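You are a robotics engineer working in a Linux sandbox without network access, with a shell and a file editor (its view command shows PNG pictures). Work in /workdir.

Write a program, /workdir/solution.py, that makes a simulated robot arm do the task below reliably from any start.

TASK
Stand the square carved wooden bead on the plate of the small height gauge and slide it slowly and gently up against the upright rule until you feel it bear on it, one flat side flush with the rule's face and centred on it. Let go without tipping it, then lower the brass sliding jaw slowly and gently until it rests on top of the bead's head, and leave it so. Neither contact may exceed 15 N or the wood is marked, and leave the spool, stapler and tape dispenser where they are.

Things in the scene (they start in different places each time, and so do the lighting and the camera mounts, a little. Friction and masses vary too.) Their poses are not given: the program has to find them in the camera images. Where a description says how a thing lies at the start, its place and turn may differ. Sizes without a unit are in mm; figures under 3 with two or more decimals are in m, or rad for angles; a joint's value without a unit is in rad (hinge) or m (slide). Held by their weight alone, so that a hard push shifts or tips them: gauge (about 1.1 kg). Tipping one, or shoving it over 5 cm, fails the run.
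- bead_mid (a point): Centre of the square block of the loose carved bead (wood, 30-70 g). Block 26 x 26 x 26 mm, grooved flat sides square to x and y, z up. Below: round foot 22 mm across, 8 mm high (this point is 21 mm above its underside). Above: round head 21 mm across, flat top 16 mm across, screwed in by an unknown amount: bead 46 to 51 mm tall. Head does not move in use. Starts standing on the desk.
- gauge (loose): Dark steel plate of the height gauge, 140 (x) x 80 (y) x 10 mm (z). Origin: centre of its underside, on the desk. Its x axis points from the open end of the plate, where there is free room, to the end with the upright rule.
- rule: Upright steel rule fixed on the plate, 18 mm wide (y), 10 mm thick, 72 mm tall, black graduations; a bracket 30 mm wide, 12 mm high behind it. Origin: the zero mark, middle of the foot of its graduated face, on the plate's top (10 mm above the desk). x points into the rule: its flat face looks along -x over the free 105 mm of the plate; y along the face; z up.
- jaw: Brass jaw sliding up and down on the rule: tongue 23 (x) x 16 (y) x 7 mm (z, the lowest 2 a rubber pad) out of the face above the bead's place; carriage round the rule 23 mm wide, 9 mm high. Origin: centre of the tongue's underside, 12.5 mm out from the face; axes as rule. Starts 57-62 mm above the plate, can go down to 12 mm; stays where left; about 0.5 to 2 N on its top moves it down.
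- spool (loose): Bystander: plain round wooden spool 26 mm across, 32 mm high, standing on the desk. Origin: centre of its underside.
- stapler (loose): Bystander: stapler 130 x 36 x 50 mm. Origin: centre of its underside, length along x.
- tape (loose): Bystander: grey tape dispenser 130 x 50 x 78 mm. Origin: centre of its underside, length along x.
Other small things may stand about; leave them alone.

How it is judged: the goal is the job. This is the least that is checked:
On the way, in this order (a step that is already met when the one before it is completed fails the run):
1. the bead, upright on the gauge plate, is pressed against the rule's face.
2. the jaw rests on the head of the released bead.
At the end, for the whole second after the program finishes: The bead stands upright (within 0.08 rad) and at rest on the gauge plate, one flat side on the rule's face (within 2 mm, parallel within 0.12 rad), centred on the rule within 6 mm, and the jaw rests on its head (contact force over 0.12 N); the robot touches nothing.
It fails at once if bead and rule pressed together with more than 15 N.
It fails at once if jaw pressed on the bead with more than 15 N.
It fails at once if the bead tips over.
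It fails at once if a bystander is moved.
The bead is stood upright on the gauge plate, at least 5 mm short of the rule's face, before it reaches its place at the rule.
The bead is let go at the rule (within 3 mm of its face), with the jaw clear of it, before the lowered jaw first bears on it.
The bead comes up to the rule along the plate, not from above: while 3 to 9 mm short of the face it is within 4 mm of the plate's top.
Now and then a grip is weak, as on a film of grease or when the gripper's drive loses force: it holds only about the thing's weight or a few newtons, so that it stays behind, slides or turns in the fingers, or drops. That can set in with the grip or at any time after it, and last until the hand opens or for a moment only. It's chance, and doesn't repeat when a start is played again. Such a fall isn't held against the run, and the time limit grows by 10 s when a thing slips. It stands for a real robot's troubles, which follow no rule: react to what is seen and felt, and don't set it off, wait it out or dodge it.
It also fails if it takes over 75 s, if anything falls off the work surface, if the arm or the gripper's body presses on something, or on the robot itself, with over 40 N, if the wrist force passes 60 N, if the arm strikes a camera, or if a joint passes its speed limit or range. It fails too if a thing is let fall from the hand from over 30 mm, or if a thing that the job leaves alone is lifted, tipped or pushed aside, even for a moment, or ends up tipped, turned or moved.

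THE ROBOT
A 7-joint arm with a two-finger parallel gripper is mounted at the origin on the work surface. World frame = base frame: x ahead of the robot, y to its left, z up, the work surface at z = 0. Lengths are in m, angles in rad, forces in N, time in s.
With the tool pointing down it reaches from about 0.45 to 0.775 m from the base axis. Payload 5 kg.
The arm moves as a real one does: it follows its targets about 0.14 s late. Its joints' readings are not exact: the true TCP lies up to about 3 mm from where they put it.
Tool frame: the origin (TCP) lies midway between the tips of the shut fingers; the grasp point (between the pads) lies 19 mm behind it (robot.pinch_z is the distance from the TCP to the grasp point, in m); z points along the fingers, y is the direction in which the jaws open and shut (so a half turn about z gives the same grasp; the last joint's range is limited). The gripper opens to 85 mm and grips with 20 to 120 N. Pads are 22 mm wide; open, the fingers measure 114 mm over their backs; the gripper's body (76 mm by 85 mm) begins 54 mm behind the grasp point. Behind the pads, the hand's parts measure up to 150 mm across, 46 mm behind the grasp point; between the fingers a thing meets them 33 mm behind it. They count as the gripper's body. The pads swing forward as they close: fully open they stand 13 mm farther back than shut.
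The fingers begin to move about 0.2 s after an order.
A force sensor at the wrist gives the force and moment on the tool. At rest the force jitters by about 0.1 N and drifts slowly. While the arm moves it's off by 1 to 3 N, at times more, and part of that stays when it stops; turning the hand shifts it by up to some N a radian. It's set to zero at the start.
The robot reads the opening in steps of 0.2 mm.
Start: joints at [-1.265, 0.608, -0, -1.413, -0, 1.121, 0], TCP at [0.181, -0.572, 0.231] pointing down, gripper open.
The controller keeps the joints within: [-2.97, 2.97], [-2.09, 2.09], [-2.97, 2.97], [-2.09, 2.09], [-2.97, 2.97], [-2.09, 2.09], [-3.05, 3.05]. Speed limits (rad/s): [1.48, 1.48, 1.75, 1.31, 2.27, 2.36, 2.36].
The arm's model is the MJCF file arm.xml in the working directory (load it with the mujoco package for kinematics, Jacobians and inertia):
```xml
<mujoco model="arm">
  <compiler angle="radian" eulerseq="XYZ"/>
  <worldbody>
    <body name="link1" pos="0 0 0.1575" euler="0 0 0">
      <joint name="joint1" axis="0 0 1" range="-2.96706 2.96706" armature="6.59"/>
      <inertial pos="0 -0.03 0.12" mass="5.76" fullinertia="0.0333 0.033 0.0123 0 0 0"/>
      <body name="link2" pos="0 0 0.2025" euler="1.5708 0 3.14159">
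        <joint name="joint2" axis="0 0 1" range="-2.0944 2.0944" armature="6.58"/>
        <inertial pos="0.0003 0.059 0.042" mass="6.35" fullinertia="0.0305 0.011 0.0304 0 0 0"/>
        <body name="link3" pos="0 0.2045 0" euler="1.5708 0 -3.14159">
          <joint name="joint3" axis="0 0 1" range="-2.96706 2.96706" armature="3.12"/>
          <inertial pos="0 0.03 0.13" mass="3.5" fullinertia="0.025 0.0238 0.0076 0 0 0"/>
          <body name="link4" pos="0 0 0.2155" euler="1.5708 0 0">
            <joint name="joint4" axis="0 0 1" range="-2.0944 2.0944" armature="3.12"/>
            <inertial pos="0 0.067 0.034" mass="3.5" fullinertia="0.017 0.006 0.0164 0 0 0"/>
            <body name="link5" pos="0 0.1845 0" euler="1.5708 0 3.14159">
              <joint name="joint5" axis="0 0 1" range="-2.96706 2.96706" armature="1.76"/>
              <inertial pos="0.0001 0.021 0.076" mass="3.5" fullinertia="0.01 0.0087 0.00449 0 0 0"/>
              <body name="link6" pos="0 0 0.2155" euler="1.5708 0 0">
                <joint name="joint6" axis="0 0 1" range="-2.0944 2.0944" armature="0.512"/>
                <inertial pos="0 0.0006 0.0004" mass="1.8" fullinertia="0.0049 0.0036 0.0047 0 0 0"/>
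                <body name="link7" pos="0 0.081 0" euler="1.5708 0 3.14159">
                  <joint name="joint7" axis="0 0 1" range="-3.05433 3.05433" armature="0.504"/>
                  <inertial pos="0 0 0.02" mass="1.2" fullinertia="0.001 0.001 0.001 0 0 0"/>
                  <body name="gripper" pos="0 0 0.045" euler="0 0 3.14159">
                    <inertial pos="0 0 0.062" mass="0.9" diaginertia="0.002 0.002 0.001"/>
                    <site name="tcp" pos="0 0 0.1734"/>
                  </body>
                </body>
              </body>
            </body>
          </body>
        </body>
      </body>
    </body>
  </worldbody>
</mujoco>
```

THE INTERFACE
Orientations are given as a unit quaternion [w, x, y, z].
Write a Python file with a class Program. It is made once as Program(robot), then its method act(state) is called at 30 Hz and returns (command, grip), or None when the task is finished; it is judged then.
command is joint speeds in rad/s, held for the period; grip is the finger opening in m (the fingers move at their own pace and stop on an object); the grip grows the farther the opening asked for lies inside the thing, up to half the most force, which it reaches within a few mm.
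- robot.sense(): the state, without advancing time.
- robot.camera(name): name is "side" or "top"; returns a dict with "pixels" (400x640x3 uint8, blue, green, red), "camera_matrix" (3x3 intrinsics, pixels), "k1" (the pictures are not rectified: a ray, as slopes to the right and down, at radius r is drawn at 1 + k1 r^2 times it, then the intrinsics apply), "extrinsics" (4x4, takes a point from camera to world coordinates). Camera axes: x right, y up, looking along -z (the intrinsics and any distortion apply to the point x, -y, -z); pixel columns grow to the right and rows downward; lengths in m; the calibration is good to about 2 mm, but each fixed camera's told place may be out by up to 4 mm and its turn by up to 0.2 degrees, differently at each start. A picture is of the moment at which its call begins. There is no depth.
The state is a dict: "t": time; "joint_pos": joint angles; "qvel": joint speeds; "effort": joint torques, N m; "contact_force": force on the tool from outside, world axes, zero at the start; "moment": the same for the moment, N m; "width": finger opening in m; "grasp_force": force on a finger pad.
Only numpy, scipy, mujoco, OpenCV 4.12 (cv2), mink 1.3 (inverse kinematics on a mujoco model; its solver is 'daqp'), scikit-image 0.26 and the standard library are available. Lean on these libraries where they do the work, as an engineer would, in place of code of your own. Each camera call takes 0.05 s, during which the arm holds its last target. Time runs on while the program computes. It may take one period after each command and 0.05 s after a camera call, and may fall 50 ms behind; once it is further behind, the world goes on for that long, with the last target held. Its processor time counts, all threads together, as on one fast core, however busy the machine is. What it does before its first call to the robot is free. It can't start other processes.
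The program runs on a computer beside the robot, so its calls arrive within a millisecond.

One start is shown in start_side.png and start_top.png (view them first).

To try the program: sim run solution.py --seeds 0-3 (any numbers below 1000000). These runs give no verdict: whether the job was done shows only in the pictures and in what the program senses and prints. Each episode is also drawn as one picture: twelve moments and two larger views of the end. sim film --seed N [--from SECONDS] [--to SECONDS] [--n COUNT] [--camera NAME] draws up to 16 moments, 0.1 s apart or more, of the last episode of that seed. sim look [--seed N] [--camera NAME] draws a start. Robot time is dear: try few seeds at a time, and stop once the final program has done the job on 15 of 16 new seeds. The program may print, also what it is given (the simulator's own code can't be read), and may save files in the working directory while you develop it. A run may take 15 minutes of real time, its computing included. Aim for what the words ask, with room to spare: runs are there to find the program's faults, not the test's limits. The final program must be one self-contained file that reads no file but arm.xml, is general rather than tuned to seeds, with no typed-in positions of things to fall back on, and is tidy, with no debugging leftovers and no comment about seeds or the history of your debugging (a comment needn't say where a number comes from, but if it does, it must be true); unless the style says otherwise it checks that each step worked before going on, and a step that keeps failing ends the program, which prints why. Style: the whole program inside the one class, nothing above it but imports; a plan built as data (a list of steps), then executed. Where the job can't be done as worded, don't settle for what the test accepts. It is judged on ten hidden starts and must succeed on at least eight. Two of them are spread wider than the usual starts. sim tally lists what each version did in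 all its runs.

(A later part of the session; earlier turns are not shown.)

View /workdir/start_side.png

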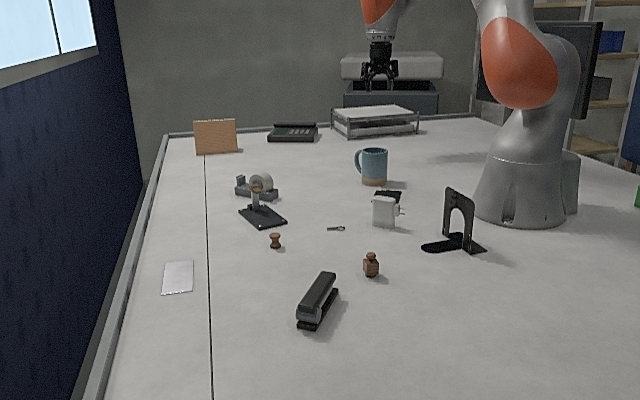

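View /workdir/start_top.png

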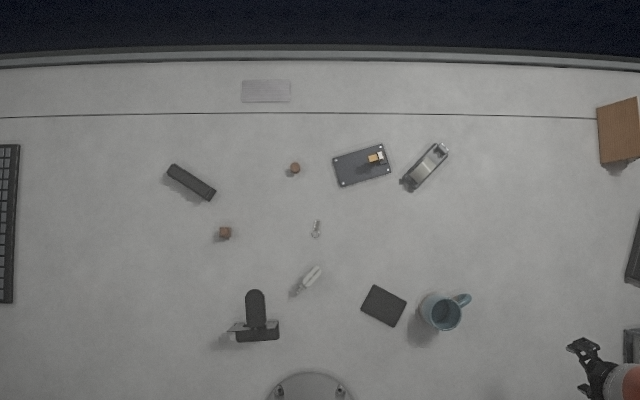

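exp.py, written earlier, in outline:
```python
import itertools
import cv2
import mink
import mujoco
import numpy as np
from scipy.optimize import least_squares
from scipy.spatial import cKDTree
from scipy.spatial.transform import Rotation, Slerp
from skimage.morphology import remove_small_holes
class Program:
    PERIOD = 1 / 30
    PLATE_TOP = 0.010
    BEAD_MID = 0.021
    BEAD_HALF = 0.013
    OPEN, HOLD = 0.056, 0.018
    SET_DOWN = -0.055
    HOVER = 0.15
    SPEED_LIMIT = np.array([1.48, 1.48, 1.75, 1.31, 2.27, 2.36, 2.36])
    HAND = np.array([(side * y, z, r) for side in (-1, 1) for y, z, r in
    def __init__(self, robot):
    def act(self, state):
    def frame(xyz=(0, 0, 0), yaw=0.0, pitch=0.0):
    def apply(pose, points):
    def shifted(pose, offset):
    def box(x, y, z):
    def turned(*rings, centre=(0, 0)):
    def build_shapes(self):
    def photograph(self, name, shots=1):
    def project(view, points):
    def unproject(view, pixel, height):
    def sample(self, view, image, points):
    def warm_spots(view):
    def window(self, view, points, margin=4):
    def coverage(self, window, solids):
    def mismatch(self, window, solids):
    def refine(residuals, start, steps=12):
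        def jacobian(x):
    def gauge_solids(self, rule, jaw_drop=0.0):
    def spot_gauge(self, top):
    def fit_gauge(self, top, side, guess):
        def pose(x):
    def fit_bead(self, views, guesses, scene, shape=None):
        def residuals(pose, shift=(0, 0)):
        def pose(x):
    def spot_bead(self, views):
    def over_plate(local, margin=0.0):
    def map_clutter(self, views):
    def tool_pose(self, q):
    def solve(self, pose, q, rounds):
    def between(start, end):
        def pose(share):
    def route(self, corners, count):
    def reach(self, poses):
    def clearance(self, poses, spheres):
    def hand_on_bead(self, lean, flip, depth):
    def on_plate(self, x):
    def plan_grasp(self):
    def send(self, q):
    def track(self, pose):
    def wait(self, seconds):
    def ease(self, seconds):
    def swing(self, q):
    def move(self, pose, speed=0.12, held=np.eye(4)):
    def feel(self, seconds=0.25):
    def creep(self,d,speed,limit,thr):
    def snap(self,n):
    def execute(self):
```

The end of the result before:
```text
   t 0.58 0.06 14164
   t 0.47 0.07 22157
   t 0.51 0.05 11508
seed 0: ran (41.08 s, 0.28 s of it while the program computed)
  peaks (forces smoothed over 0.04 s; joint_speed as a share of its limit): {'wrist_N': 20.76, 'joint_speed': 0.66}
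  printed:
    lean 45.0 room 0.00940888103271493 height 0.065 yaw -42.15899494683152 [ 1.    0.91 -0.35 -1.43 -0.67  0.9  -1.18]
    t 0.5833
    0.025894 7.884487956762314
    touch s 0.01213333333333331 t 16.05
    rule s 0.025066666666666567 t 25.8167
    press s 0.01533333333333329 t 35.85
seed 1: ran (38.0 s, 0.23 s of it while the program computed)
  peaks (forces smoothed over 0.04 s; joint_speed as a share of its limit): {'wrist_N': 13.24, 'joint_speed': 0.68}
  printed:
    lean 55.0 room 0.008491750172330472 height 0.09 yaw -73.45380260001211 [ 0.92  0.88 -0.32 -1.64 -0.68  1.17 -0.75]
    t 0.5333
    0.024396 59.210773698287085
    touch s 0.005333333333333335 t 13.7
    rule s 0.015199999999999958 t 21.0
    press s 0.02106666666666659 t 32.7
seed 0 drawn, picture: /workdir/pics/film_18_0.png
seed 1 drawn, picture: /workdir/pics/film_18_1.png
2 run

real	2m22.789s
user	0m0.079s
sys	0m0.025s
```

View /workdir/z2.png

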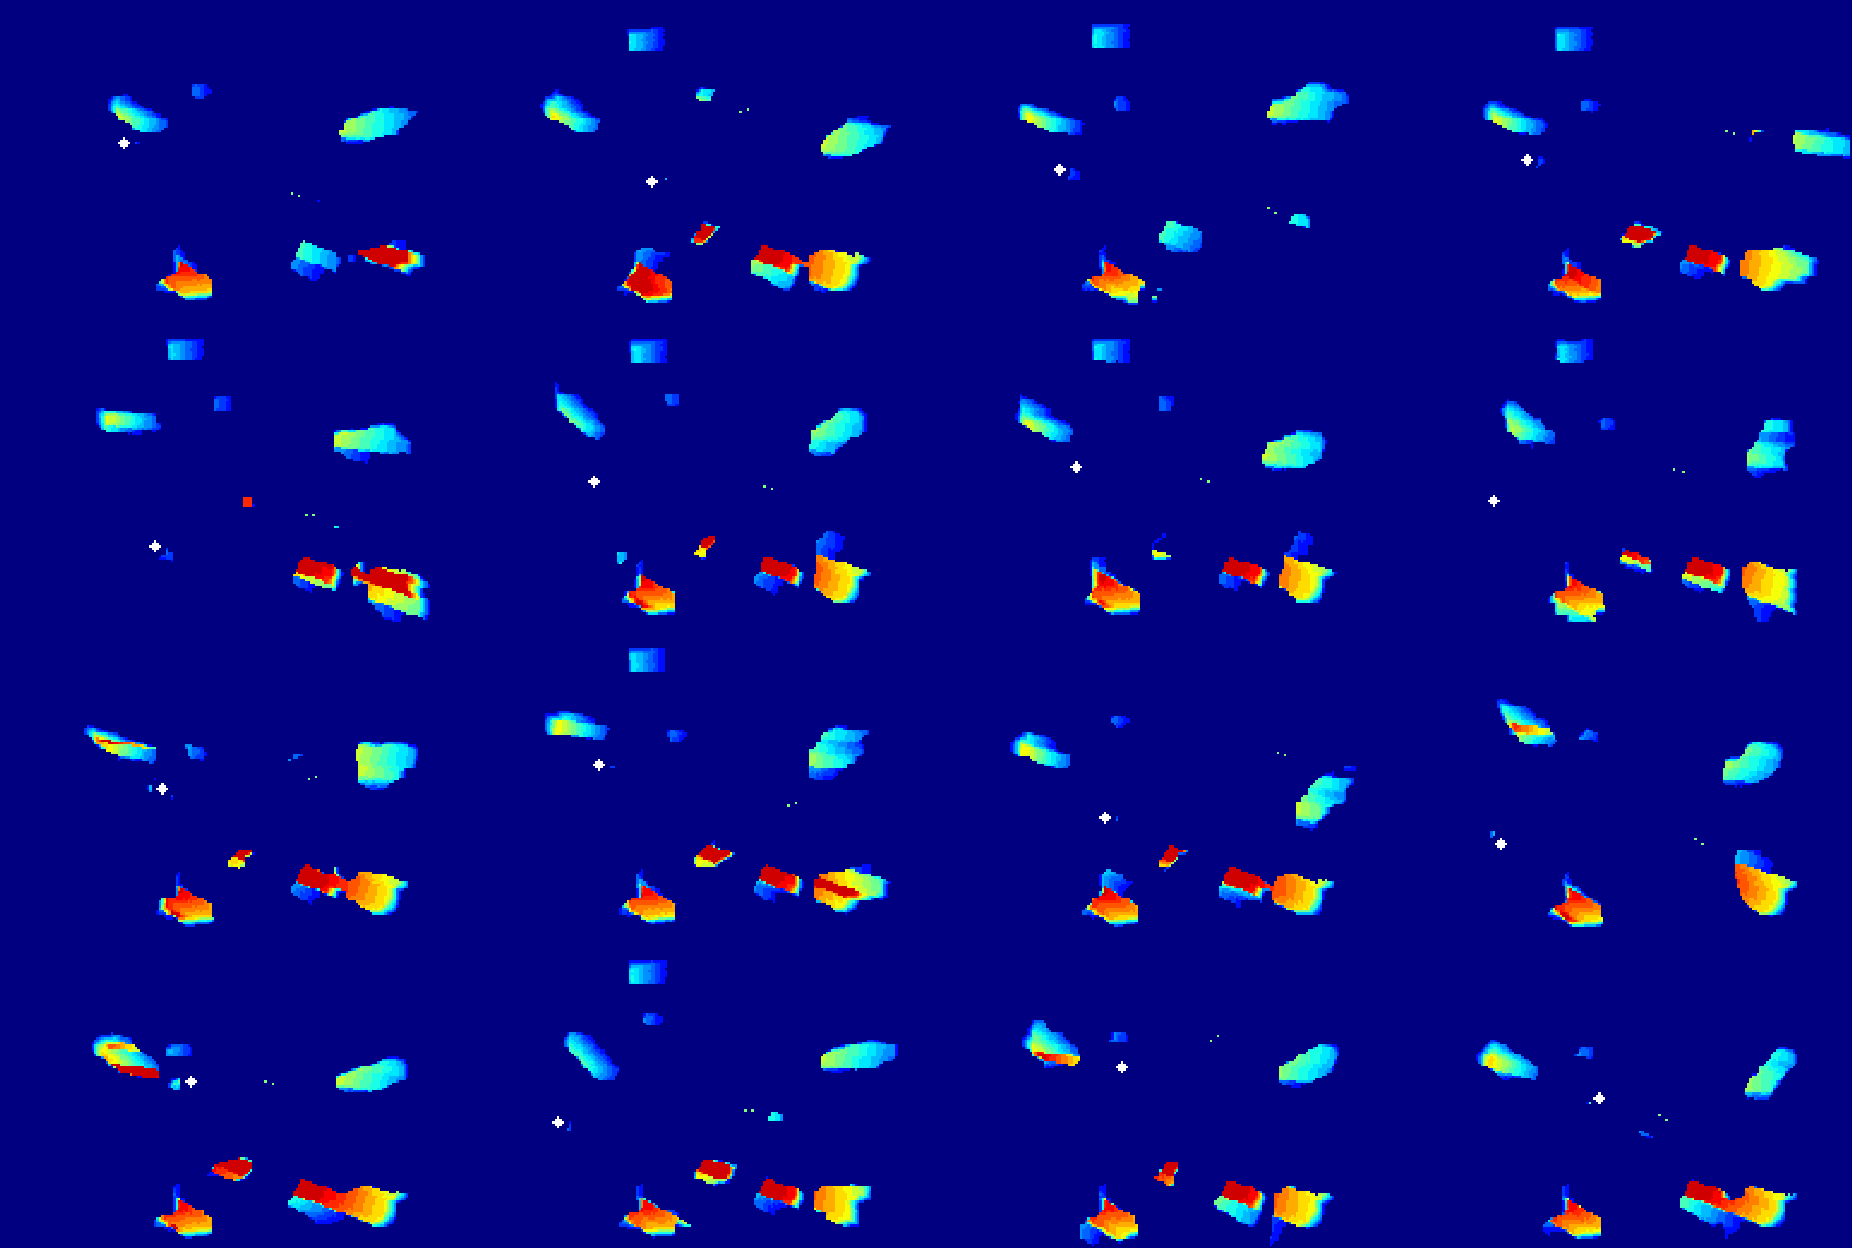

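```bash
cd /workdir; cat > pl.py <<'E'
import pickle,sys,numpy as np,cv2
try:
    import matplotlib; matplotlib.use('Agg'); import matplotlib.pyplot as plt
except Exception as e: print(e); plt=None
def plot(series,t,tags,W=1800,H=260):
    im=np.full((H,W,3),255,np.uint8); lo=min(s.min() for s in series); hi=max(s.max() for s in series)+1e-9
    X=lambda x:np.int32((x-t[0])/(t[-1]-t[0])*(W-50)+45); Y=lambda y:np.int32(H-8-(y-lo)/(hi-lo)*(H-26))
    st=10**np.floor(np.log10((hi-lo)/4)); st*= 5 if (hi-lo)/st>25 else 2 if (hi-lo)/st>12 else 1
    for y in np.arange(np.ceil(lo/st)*st,hi,st): cv2.line(im,(45,Y(y)),(W,Y(y)),(225,)*3); cv2.putText(im,'%.3g'%y,(0,Y(y)+4),0,.4,(0,0,0))
    for i in range(1,len(t)):
        if tags[i]!=tags[i-1]: cv2.line(im,(X(t[i]),0),(X(t[i]),H),(180,)*3); cv2.putText(im,'%s %.0f'%(tags[i],t[i]),(X(t[i]),12),0,.4,(0,0,0))
    for s,c in zip(series,[(0,0,255),(0,160,0),(255,0,0),(0,0,0)]): cv2.polylines(im,[np.c_[X(t),Y(s)]],False,c,1)
    return im
out=[]
for f in sys.argv[1:]:
    L,sn,rule=pickle.load(open(f,'rb'))[:3]
    t=np.array([l[1]['t'] for l in L]);tags=[l[0] for l in L]
    F=np.array([l[1]['contact_force'] for l in L])@rule[:3,:3]
    E=np.array([l[3]-l[4] for l in L])@rule[:3,:3]*1e3
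    out+=[plot(F.T,t,tags,H=330),plot(E.clip(-2,2).T,t,tags,H=200),plot([np.array([l[1]['grasp_force'] for l in L]),np.array([l[1]['width']*1e3 for l in L])],t,tags,H=170)]
cv2.imwrite('z.png',np.vstack(out))
E
python3 pl.py logs/e000.pkl logs/e001.pkl
```

View /workdir/z.png

View /workdir/pics/film_18_0.png

View /workdir/pics/film_18_1.png

```text
No module named 'matplotlib'
```

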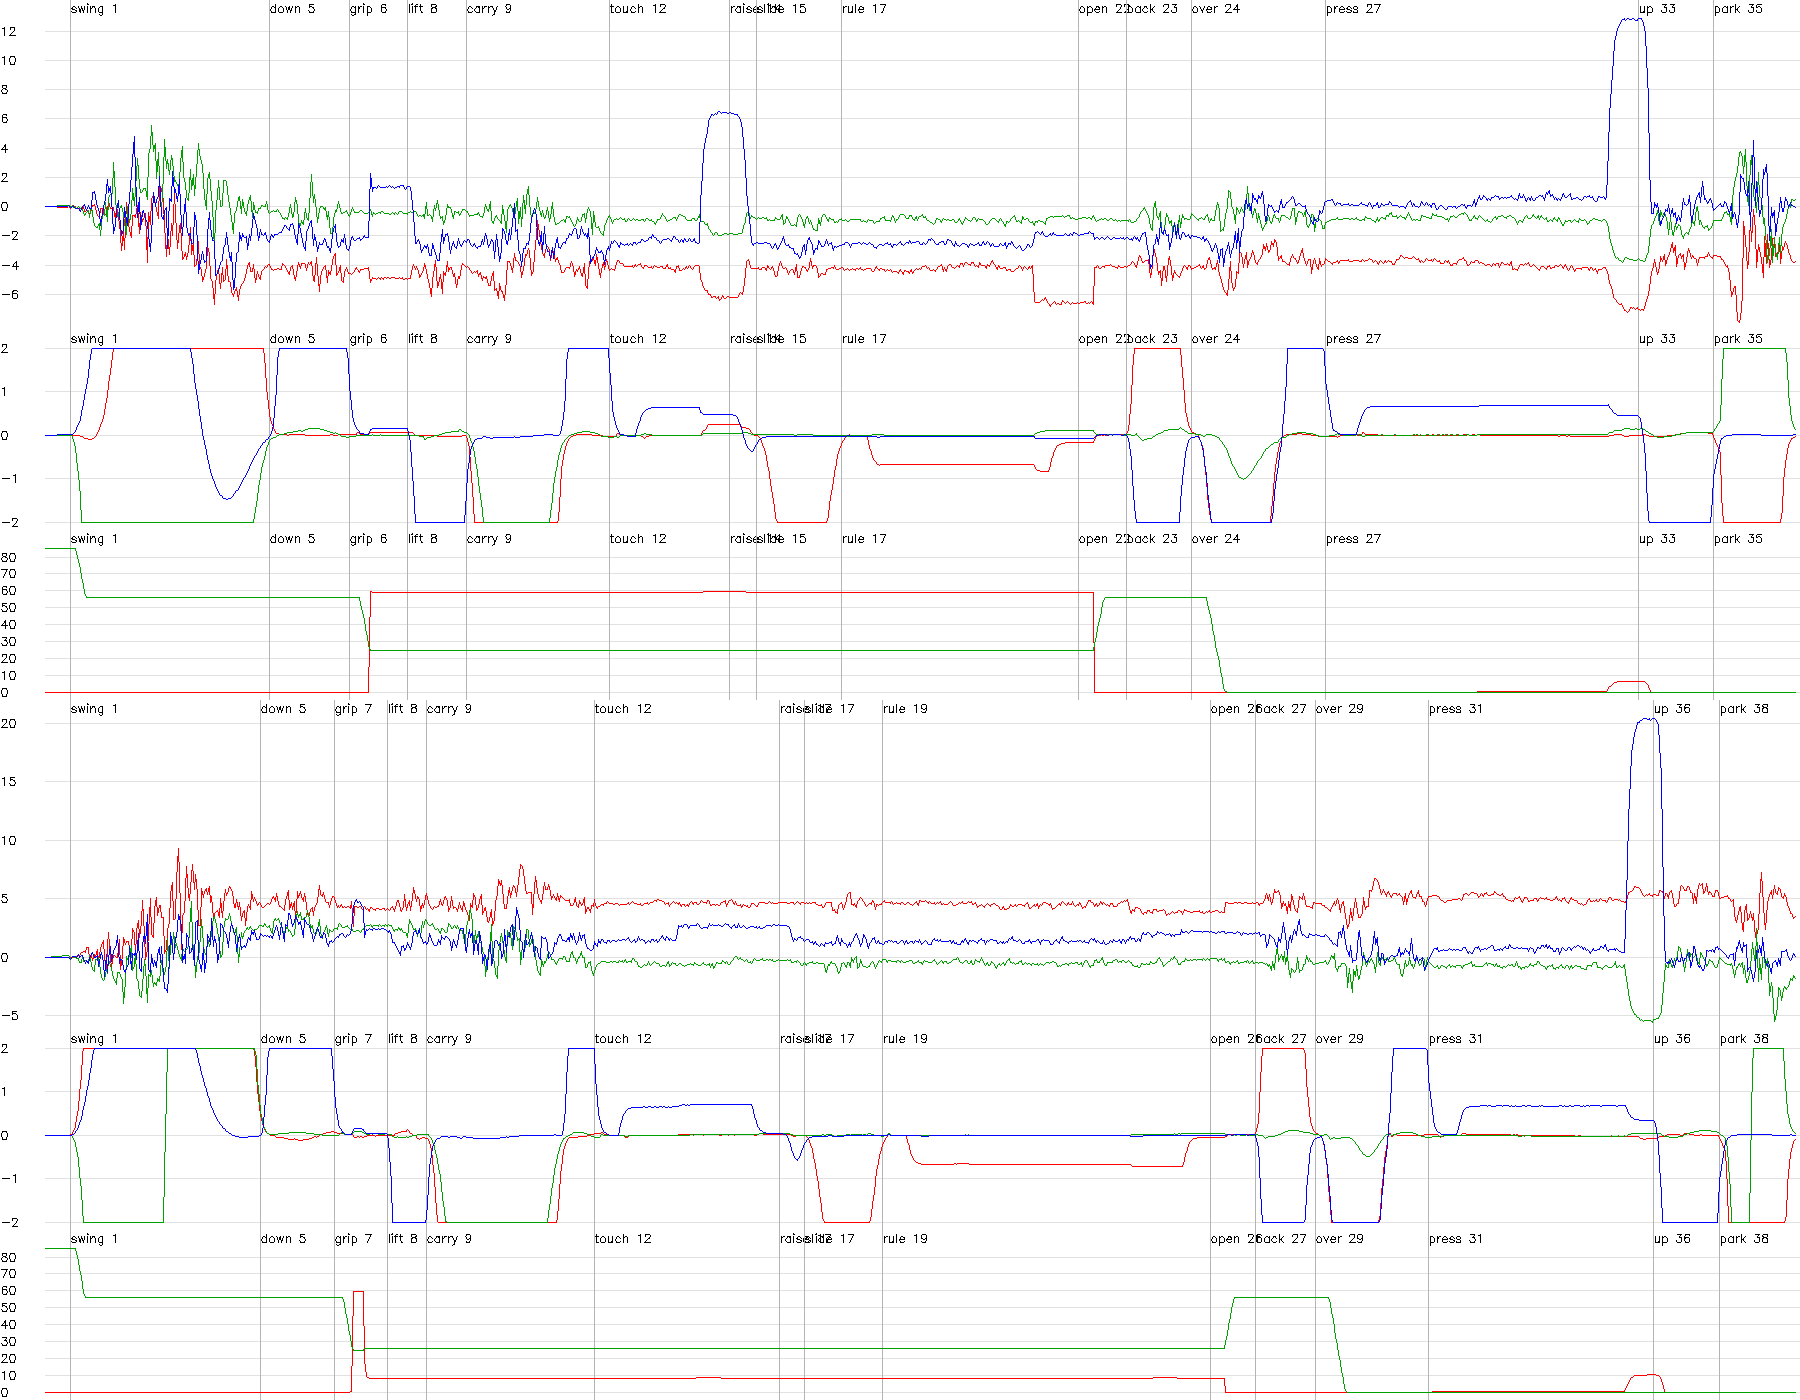

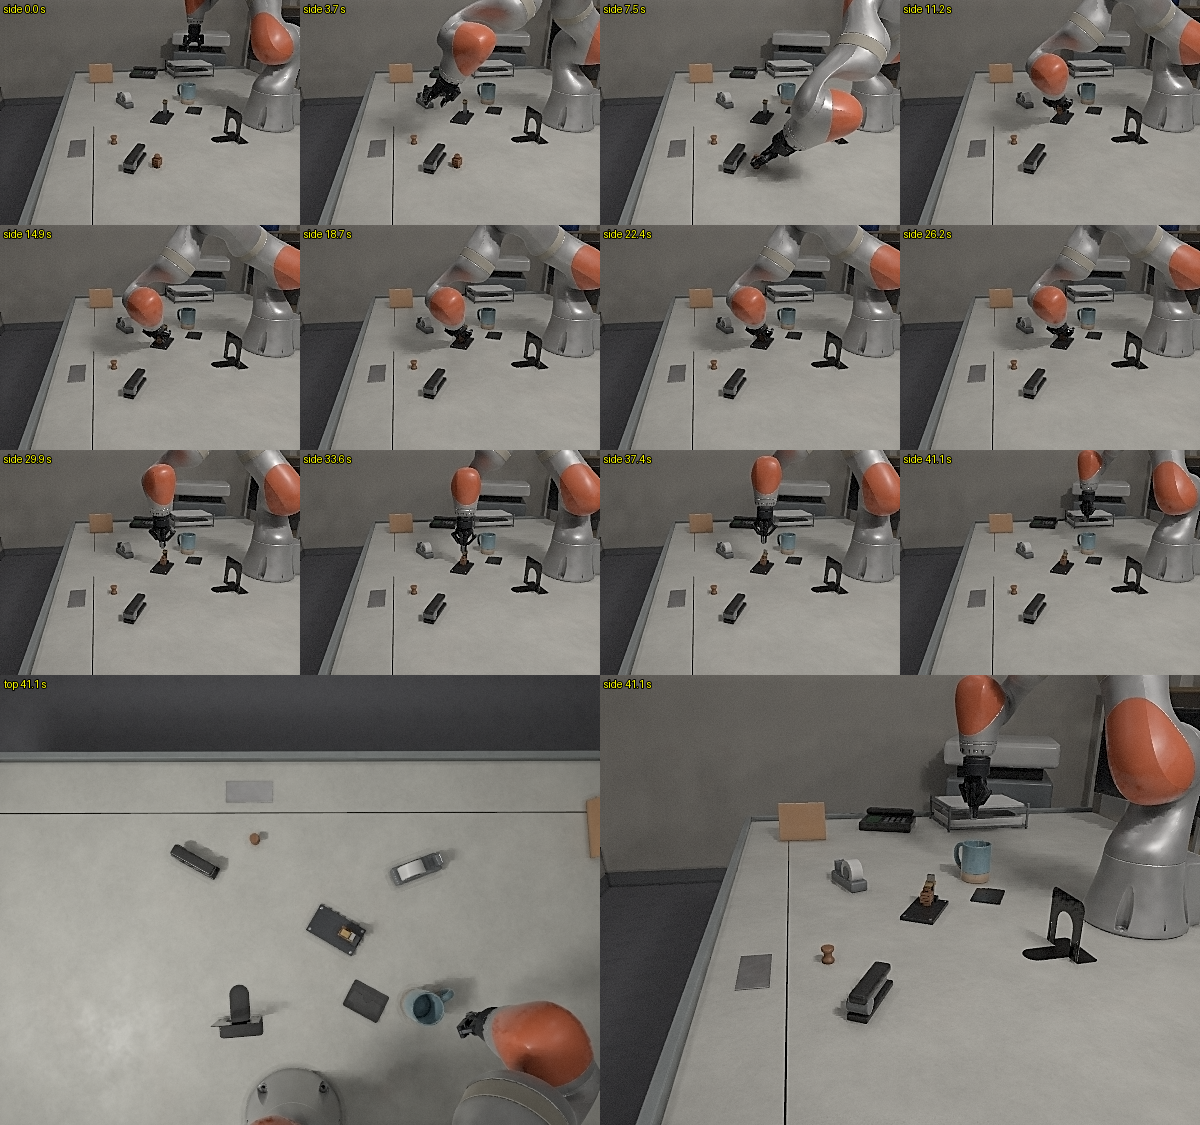

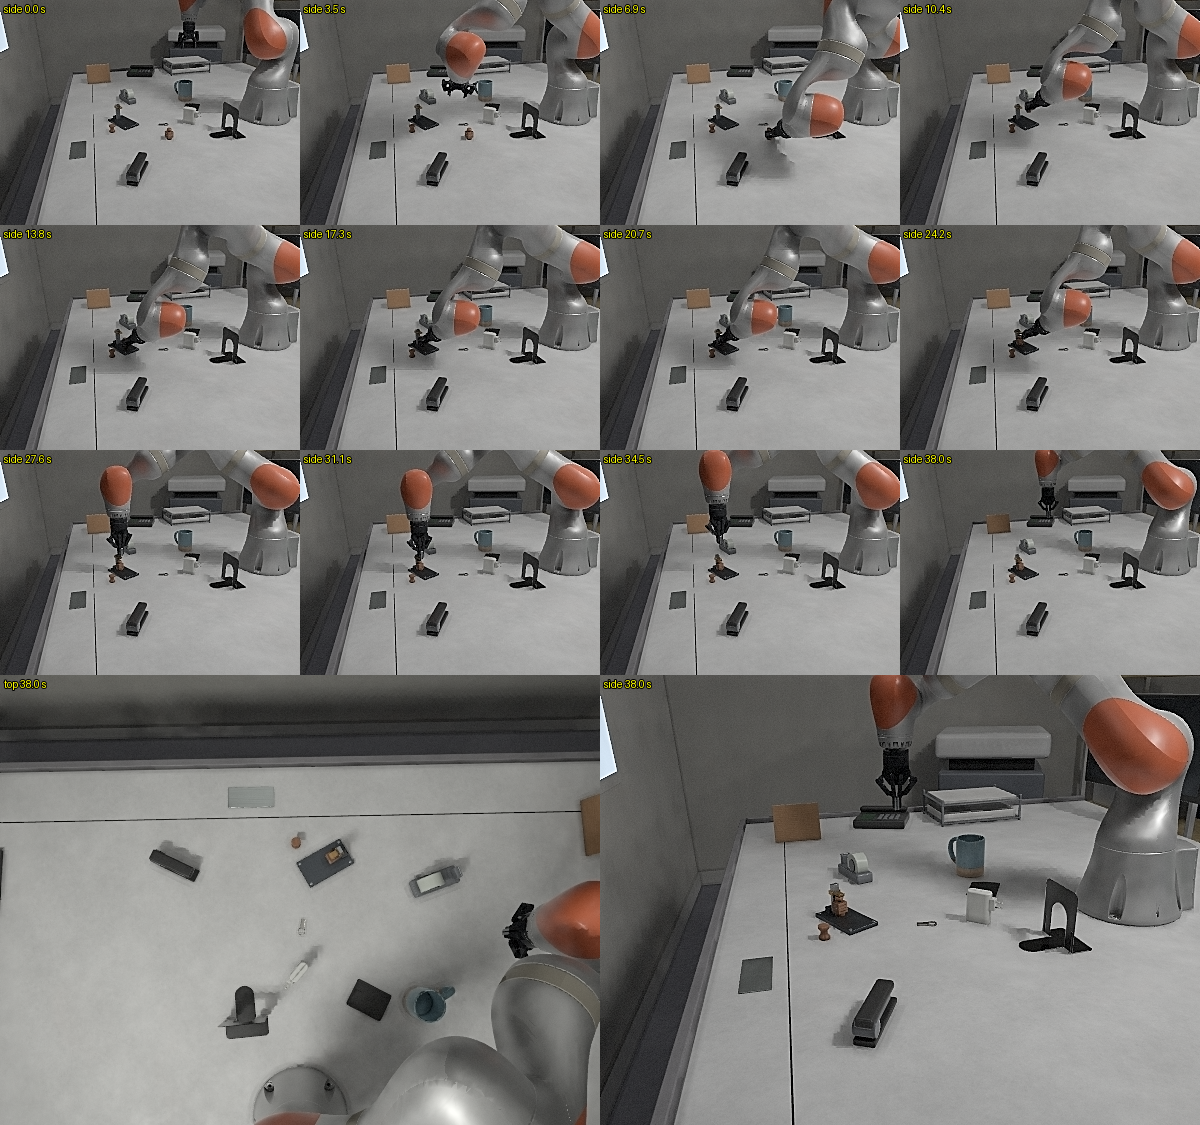

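```bash
cd /workdir; cat > sn.py <<'E'
import pickle,sys,numpy as np,cv2
from exp import Program as P
rows=[]
for f in sys.argv[1:]:
    L,sn,rule,bead,g,sh=pickle.load(open(f,'rb'))
    for c in ('top','side'):
        row=[]
        for n,s in sn.items():
            fr=s[c][0]; v=dict(K=fr['camera_matrix'],k1=fr['k1'],pose=fr['extrinsics'],shift=sh[c])
            u,w=P.project(v,P.apply(rule,[-.025,0,.03])).astype(int)
            row.append(cv2.resize(cv2.convertScaleAbs(fr['pixels'][w-35:w+35,u-35:u+35],alpha=1.5),(320,320),interpolation=cv2.INTER_CUBIC))
        rows.append(np.hstack(row))
cv2.imwrite('z.png',np.vstack(rows))
E
python3 sn.py logs/e000.pkl logs/e001.pkl
python3 - <<'E'
import pickle,numpy as np
np.set_printoptions(precision=2,suppress=True,linewidth=150)
for f in ('logs/e000.pkl','logs/e001.pkl'):
    L,sn,rule,bead,g,sh=pickle.load(open(f,'rb'))
    for tag in ('touch','rule','press'):
        l=[x for x in L if x[0]==tag]
        F=np.array([x[1]['contact_force'] for x in l])@rule[:3,:3]; F-=F[8:16].mean(0)
        print(f,tag,'noise',F[25:45].std(0),F[25:45].mean(0))
        if tag=='press':
          for x,ff in list(zip(l,F))[-23:-8]: print(((x[3]-rule[:3,3])@rule[:3,:3]*1e3),(x[4][2]-.01)*1e3,ff,x[1]['grasp_force'])
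        else: print((l[-1][3]-rule[:3,3])@rule[:3,:3]*1e3)
    print([round(x[1]['grasp_force'],2) for x in l[::8]])
E
```

View /workdir/z.png

```text
logs/e000.pkl touch noise [0.12 0.18 0.14] [-0.1   0.06  0.34]
[-49.03   0.03  17.13]
logs/e000.pkl rule noise [0.1  0.17 0.1 ] [-0.11  0.17 -0.04]
[-6.25  0.1  17.57]
logs/e000.pkl press noise [0.14 0.18 0.11] [-0.05  0.07 -0.02]
[-19.83   0.02  55.81] 55.13388718773078 [-0.58 -0.17  0.47] 0.2613288885913789
[-19.83   0.02  55.68] 55.000553523031435 [-0.48 -0.06  0.54] 0.26124375115614384
[-19.83   0.02  55.55] 54.86721986376051 [-0.45 -0.09  0.33] 0.2611018717288971
[-19.83   0.02  55.42] 54.733886209829 [-0.6  -0.18  0.47] 0.26150357094593346
[-19.82   0.03  55.31] 54.60055256114613 [-1.01 -0.57  3.87] 1.9315658760024235
[-19.82   0.05  55.24] 54.60055256114613 [-1.55 -1.23  6.11] 2.9691907233791426
[-19.81   0.07  55.18] 54.60055256114613 [-1.77 -1.78  8.06] 3.978252582019195
[-19.8    0.08  55.12] 54.60055256114613 [-2.45 -2.25  9.94] 4.892772187013179
[-19.8    0.1   55.09] 54.60055256114613 [-2.61 -2.45 11.08] 5.4656808427535
[-19.79   0.1   55.07] 54.60055256114613 [-2.74 -2.72 11.62] 5.791963844094425
[-19.79   0.1   55.06] 54.60055256114613 [-2.84 -2.64 12.04] 5.981955179013312
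[-19.79   0.11  55.05] 54.60055256114613 [-2.97 -2.82 12.22] 6.09475516481325
[-19.79   0.11  55.05] 54.60055256114613 [-2.92 -2.94 12.5 ] 6.162669290788472
[-19.82   0.13  55.05] 54.60055256114613 [-3.08 -2.96 12.66] 6.212453017942607
[-19.84   0.15  55.05] 54.60055256114613 [-3.42 -2.81 12.77] 6.25637999502942
[0.0, 0.0, 0.0, 0.0, 0.0, 0.0, 0.0, 0.0, 0.0, 0.0, 0.0, 0.0, 0.26, 0.26, 0.26, 0.26, 0.26, 0.26, 0.26, 0.26, 0.26, 0.26, 3.98, 6.26, 6.3]
logs/e001.pkl touch noise [0.13 0.19 0.13] [ 0.07 -0.13  0.05]
[-50.04   0.03   8.95]
logs/e001.pkl rule noise [0.12 0.1  0.14] [ 0.06 -0.04  0.04]
[2.96 0.03 9.91]
logs/e001.pkl press noise [0.13 0.13 0.18] [0.54 0.14 0.08]
[-9.96 -0.02 54.74] 54.06677566993166 [ 0.06  0.13 -0.14] 0.26079537346959114
[-9.96 -0.02 54.6 ] 53.93344226054959 [-0.08 -0.1  -0.18] 0.26075519621372223
[-9.96 -0.02 54.47] 53.80010885232817 [-0.09 -0.07 -0.16] 0.26076936163008213
[-9.96 -0.02 54.34] 53.666775445249094 [-0.18  0.14 -0.19] 0.26069412007927895
[-9.96 -0.02 54.2 ] 53.53344203929426 [-0.13 -0.49  2.07] 1.4670172613114119
[-9.97 -0.01 54.11] 53.53344203929426 [ 0.27 -1.49  7.33] 3.9236890382380807
[-9.97  0.   54.04] 53.53344203929426 [ 0.72 -2.31 11.21] 5.828416799049592
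[-9.97  0.02 53.97] 53.53344203929426 [ 0.78 -3.14 14.55] 7.48207630305842
[-9.97  0.03 53.93] 53.53344203929426 [ 0.79 -3.62 16.79] 8.546620044362498
[-9.98  0.03 53.91] 53.53344203929426 [ 0.97 -3.85 17.89] 9.16722814872628
[-9.98  0.04 53.89] 53.53344203929426 [ 1.17 -4.1  18.52] 9.52855393930804
[-9.98  0.04 53.88] 53.53344203929426 [ 1.12 -4.15 18.98] 9.74092647753423
[-9.98  0.04 53.88] 53.53344203929426 [ 1.09 -4.32 19.42] 9.86686148273293
[-9.99  0.04 53.88] 53.53344203929426 [ 1.04 -4.39 19.46] 9.945711423642933
[-10.     0.04  53.88] 53.53344203929426 [ 0.92 -4.6  19.65] 9.996784650720656
[0.0, 0.25, 0.25, 0.26, 0.26, 0.26, 0.26, 0.26, 0.26, 0.26, 0.26, 0.26, 0.26, 0.26, 0.26, 0.26, 0.26, 9.17, 10.07]
```

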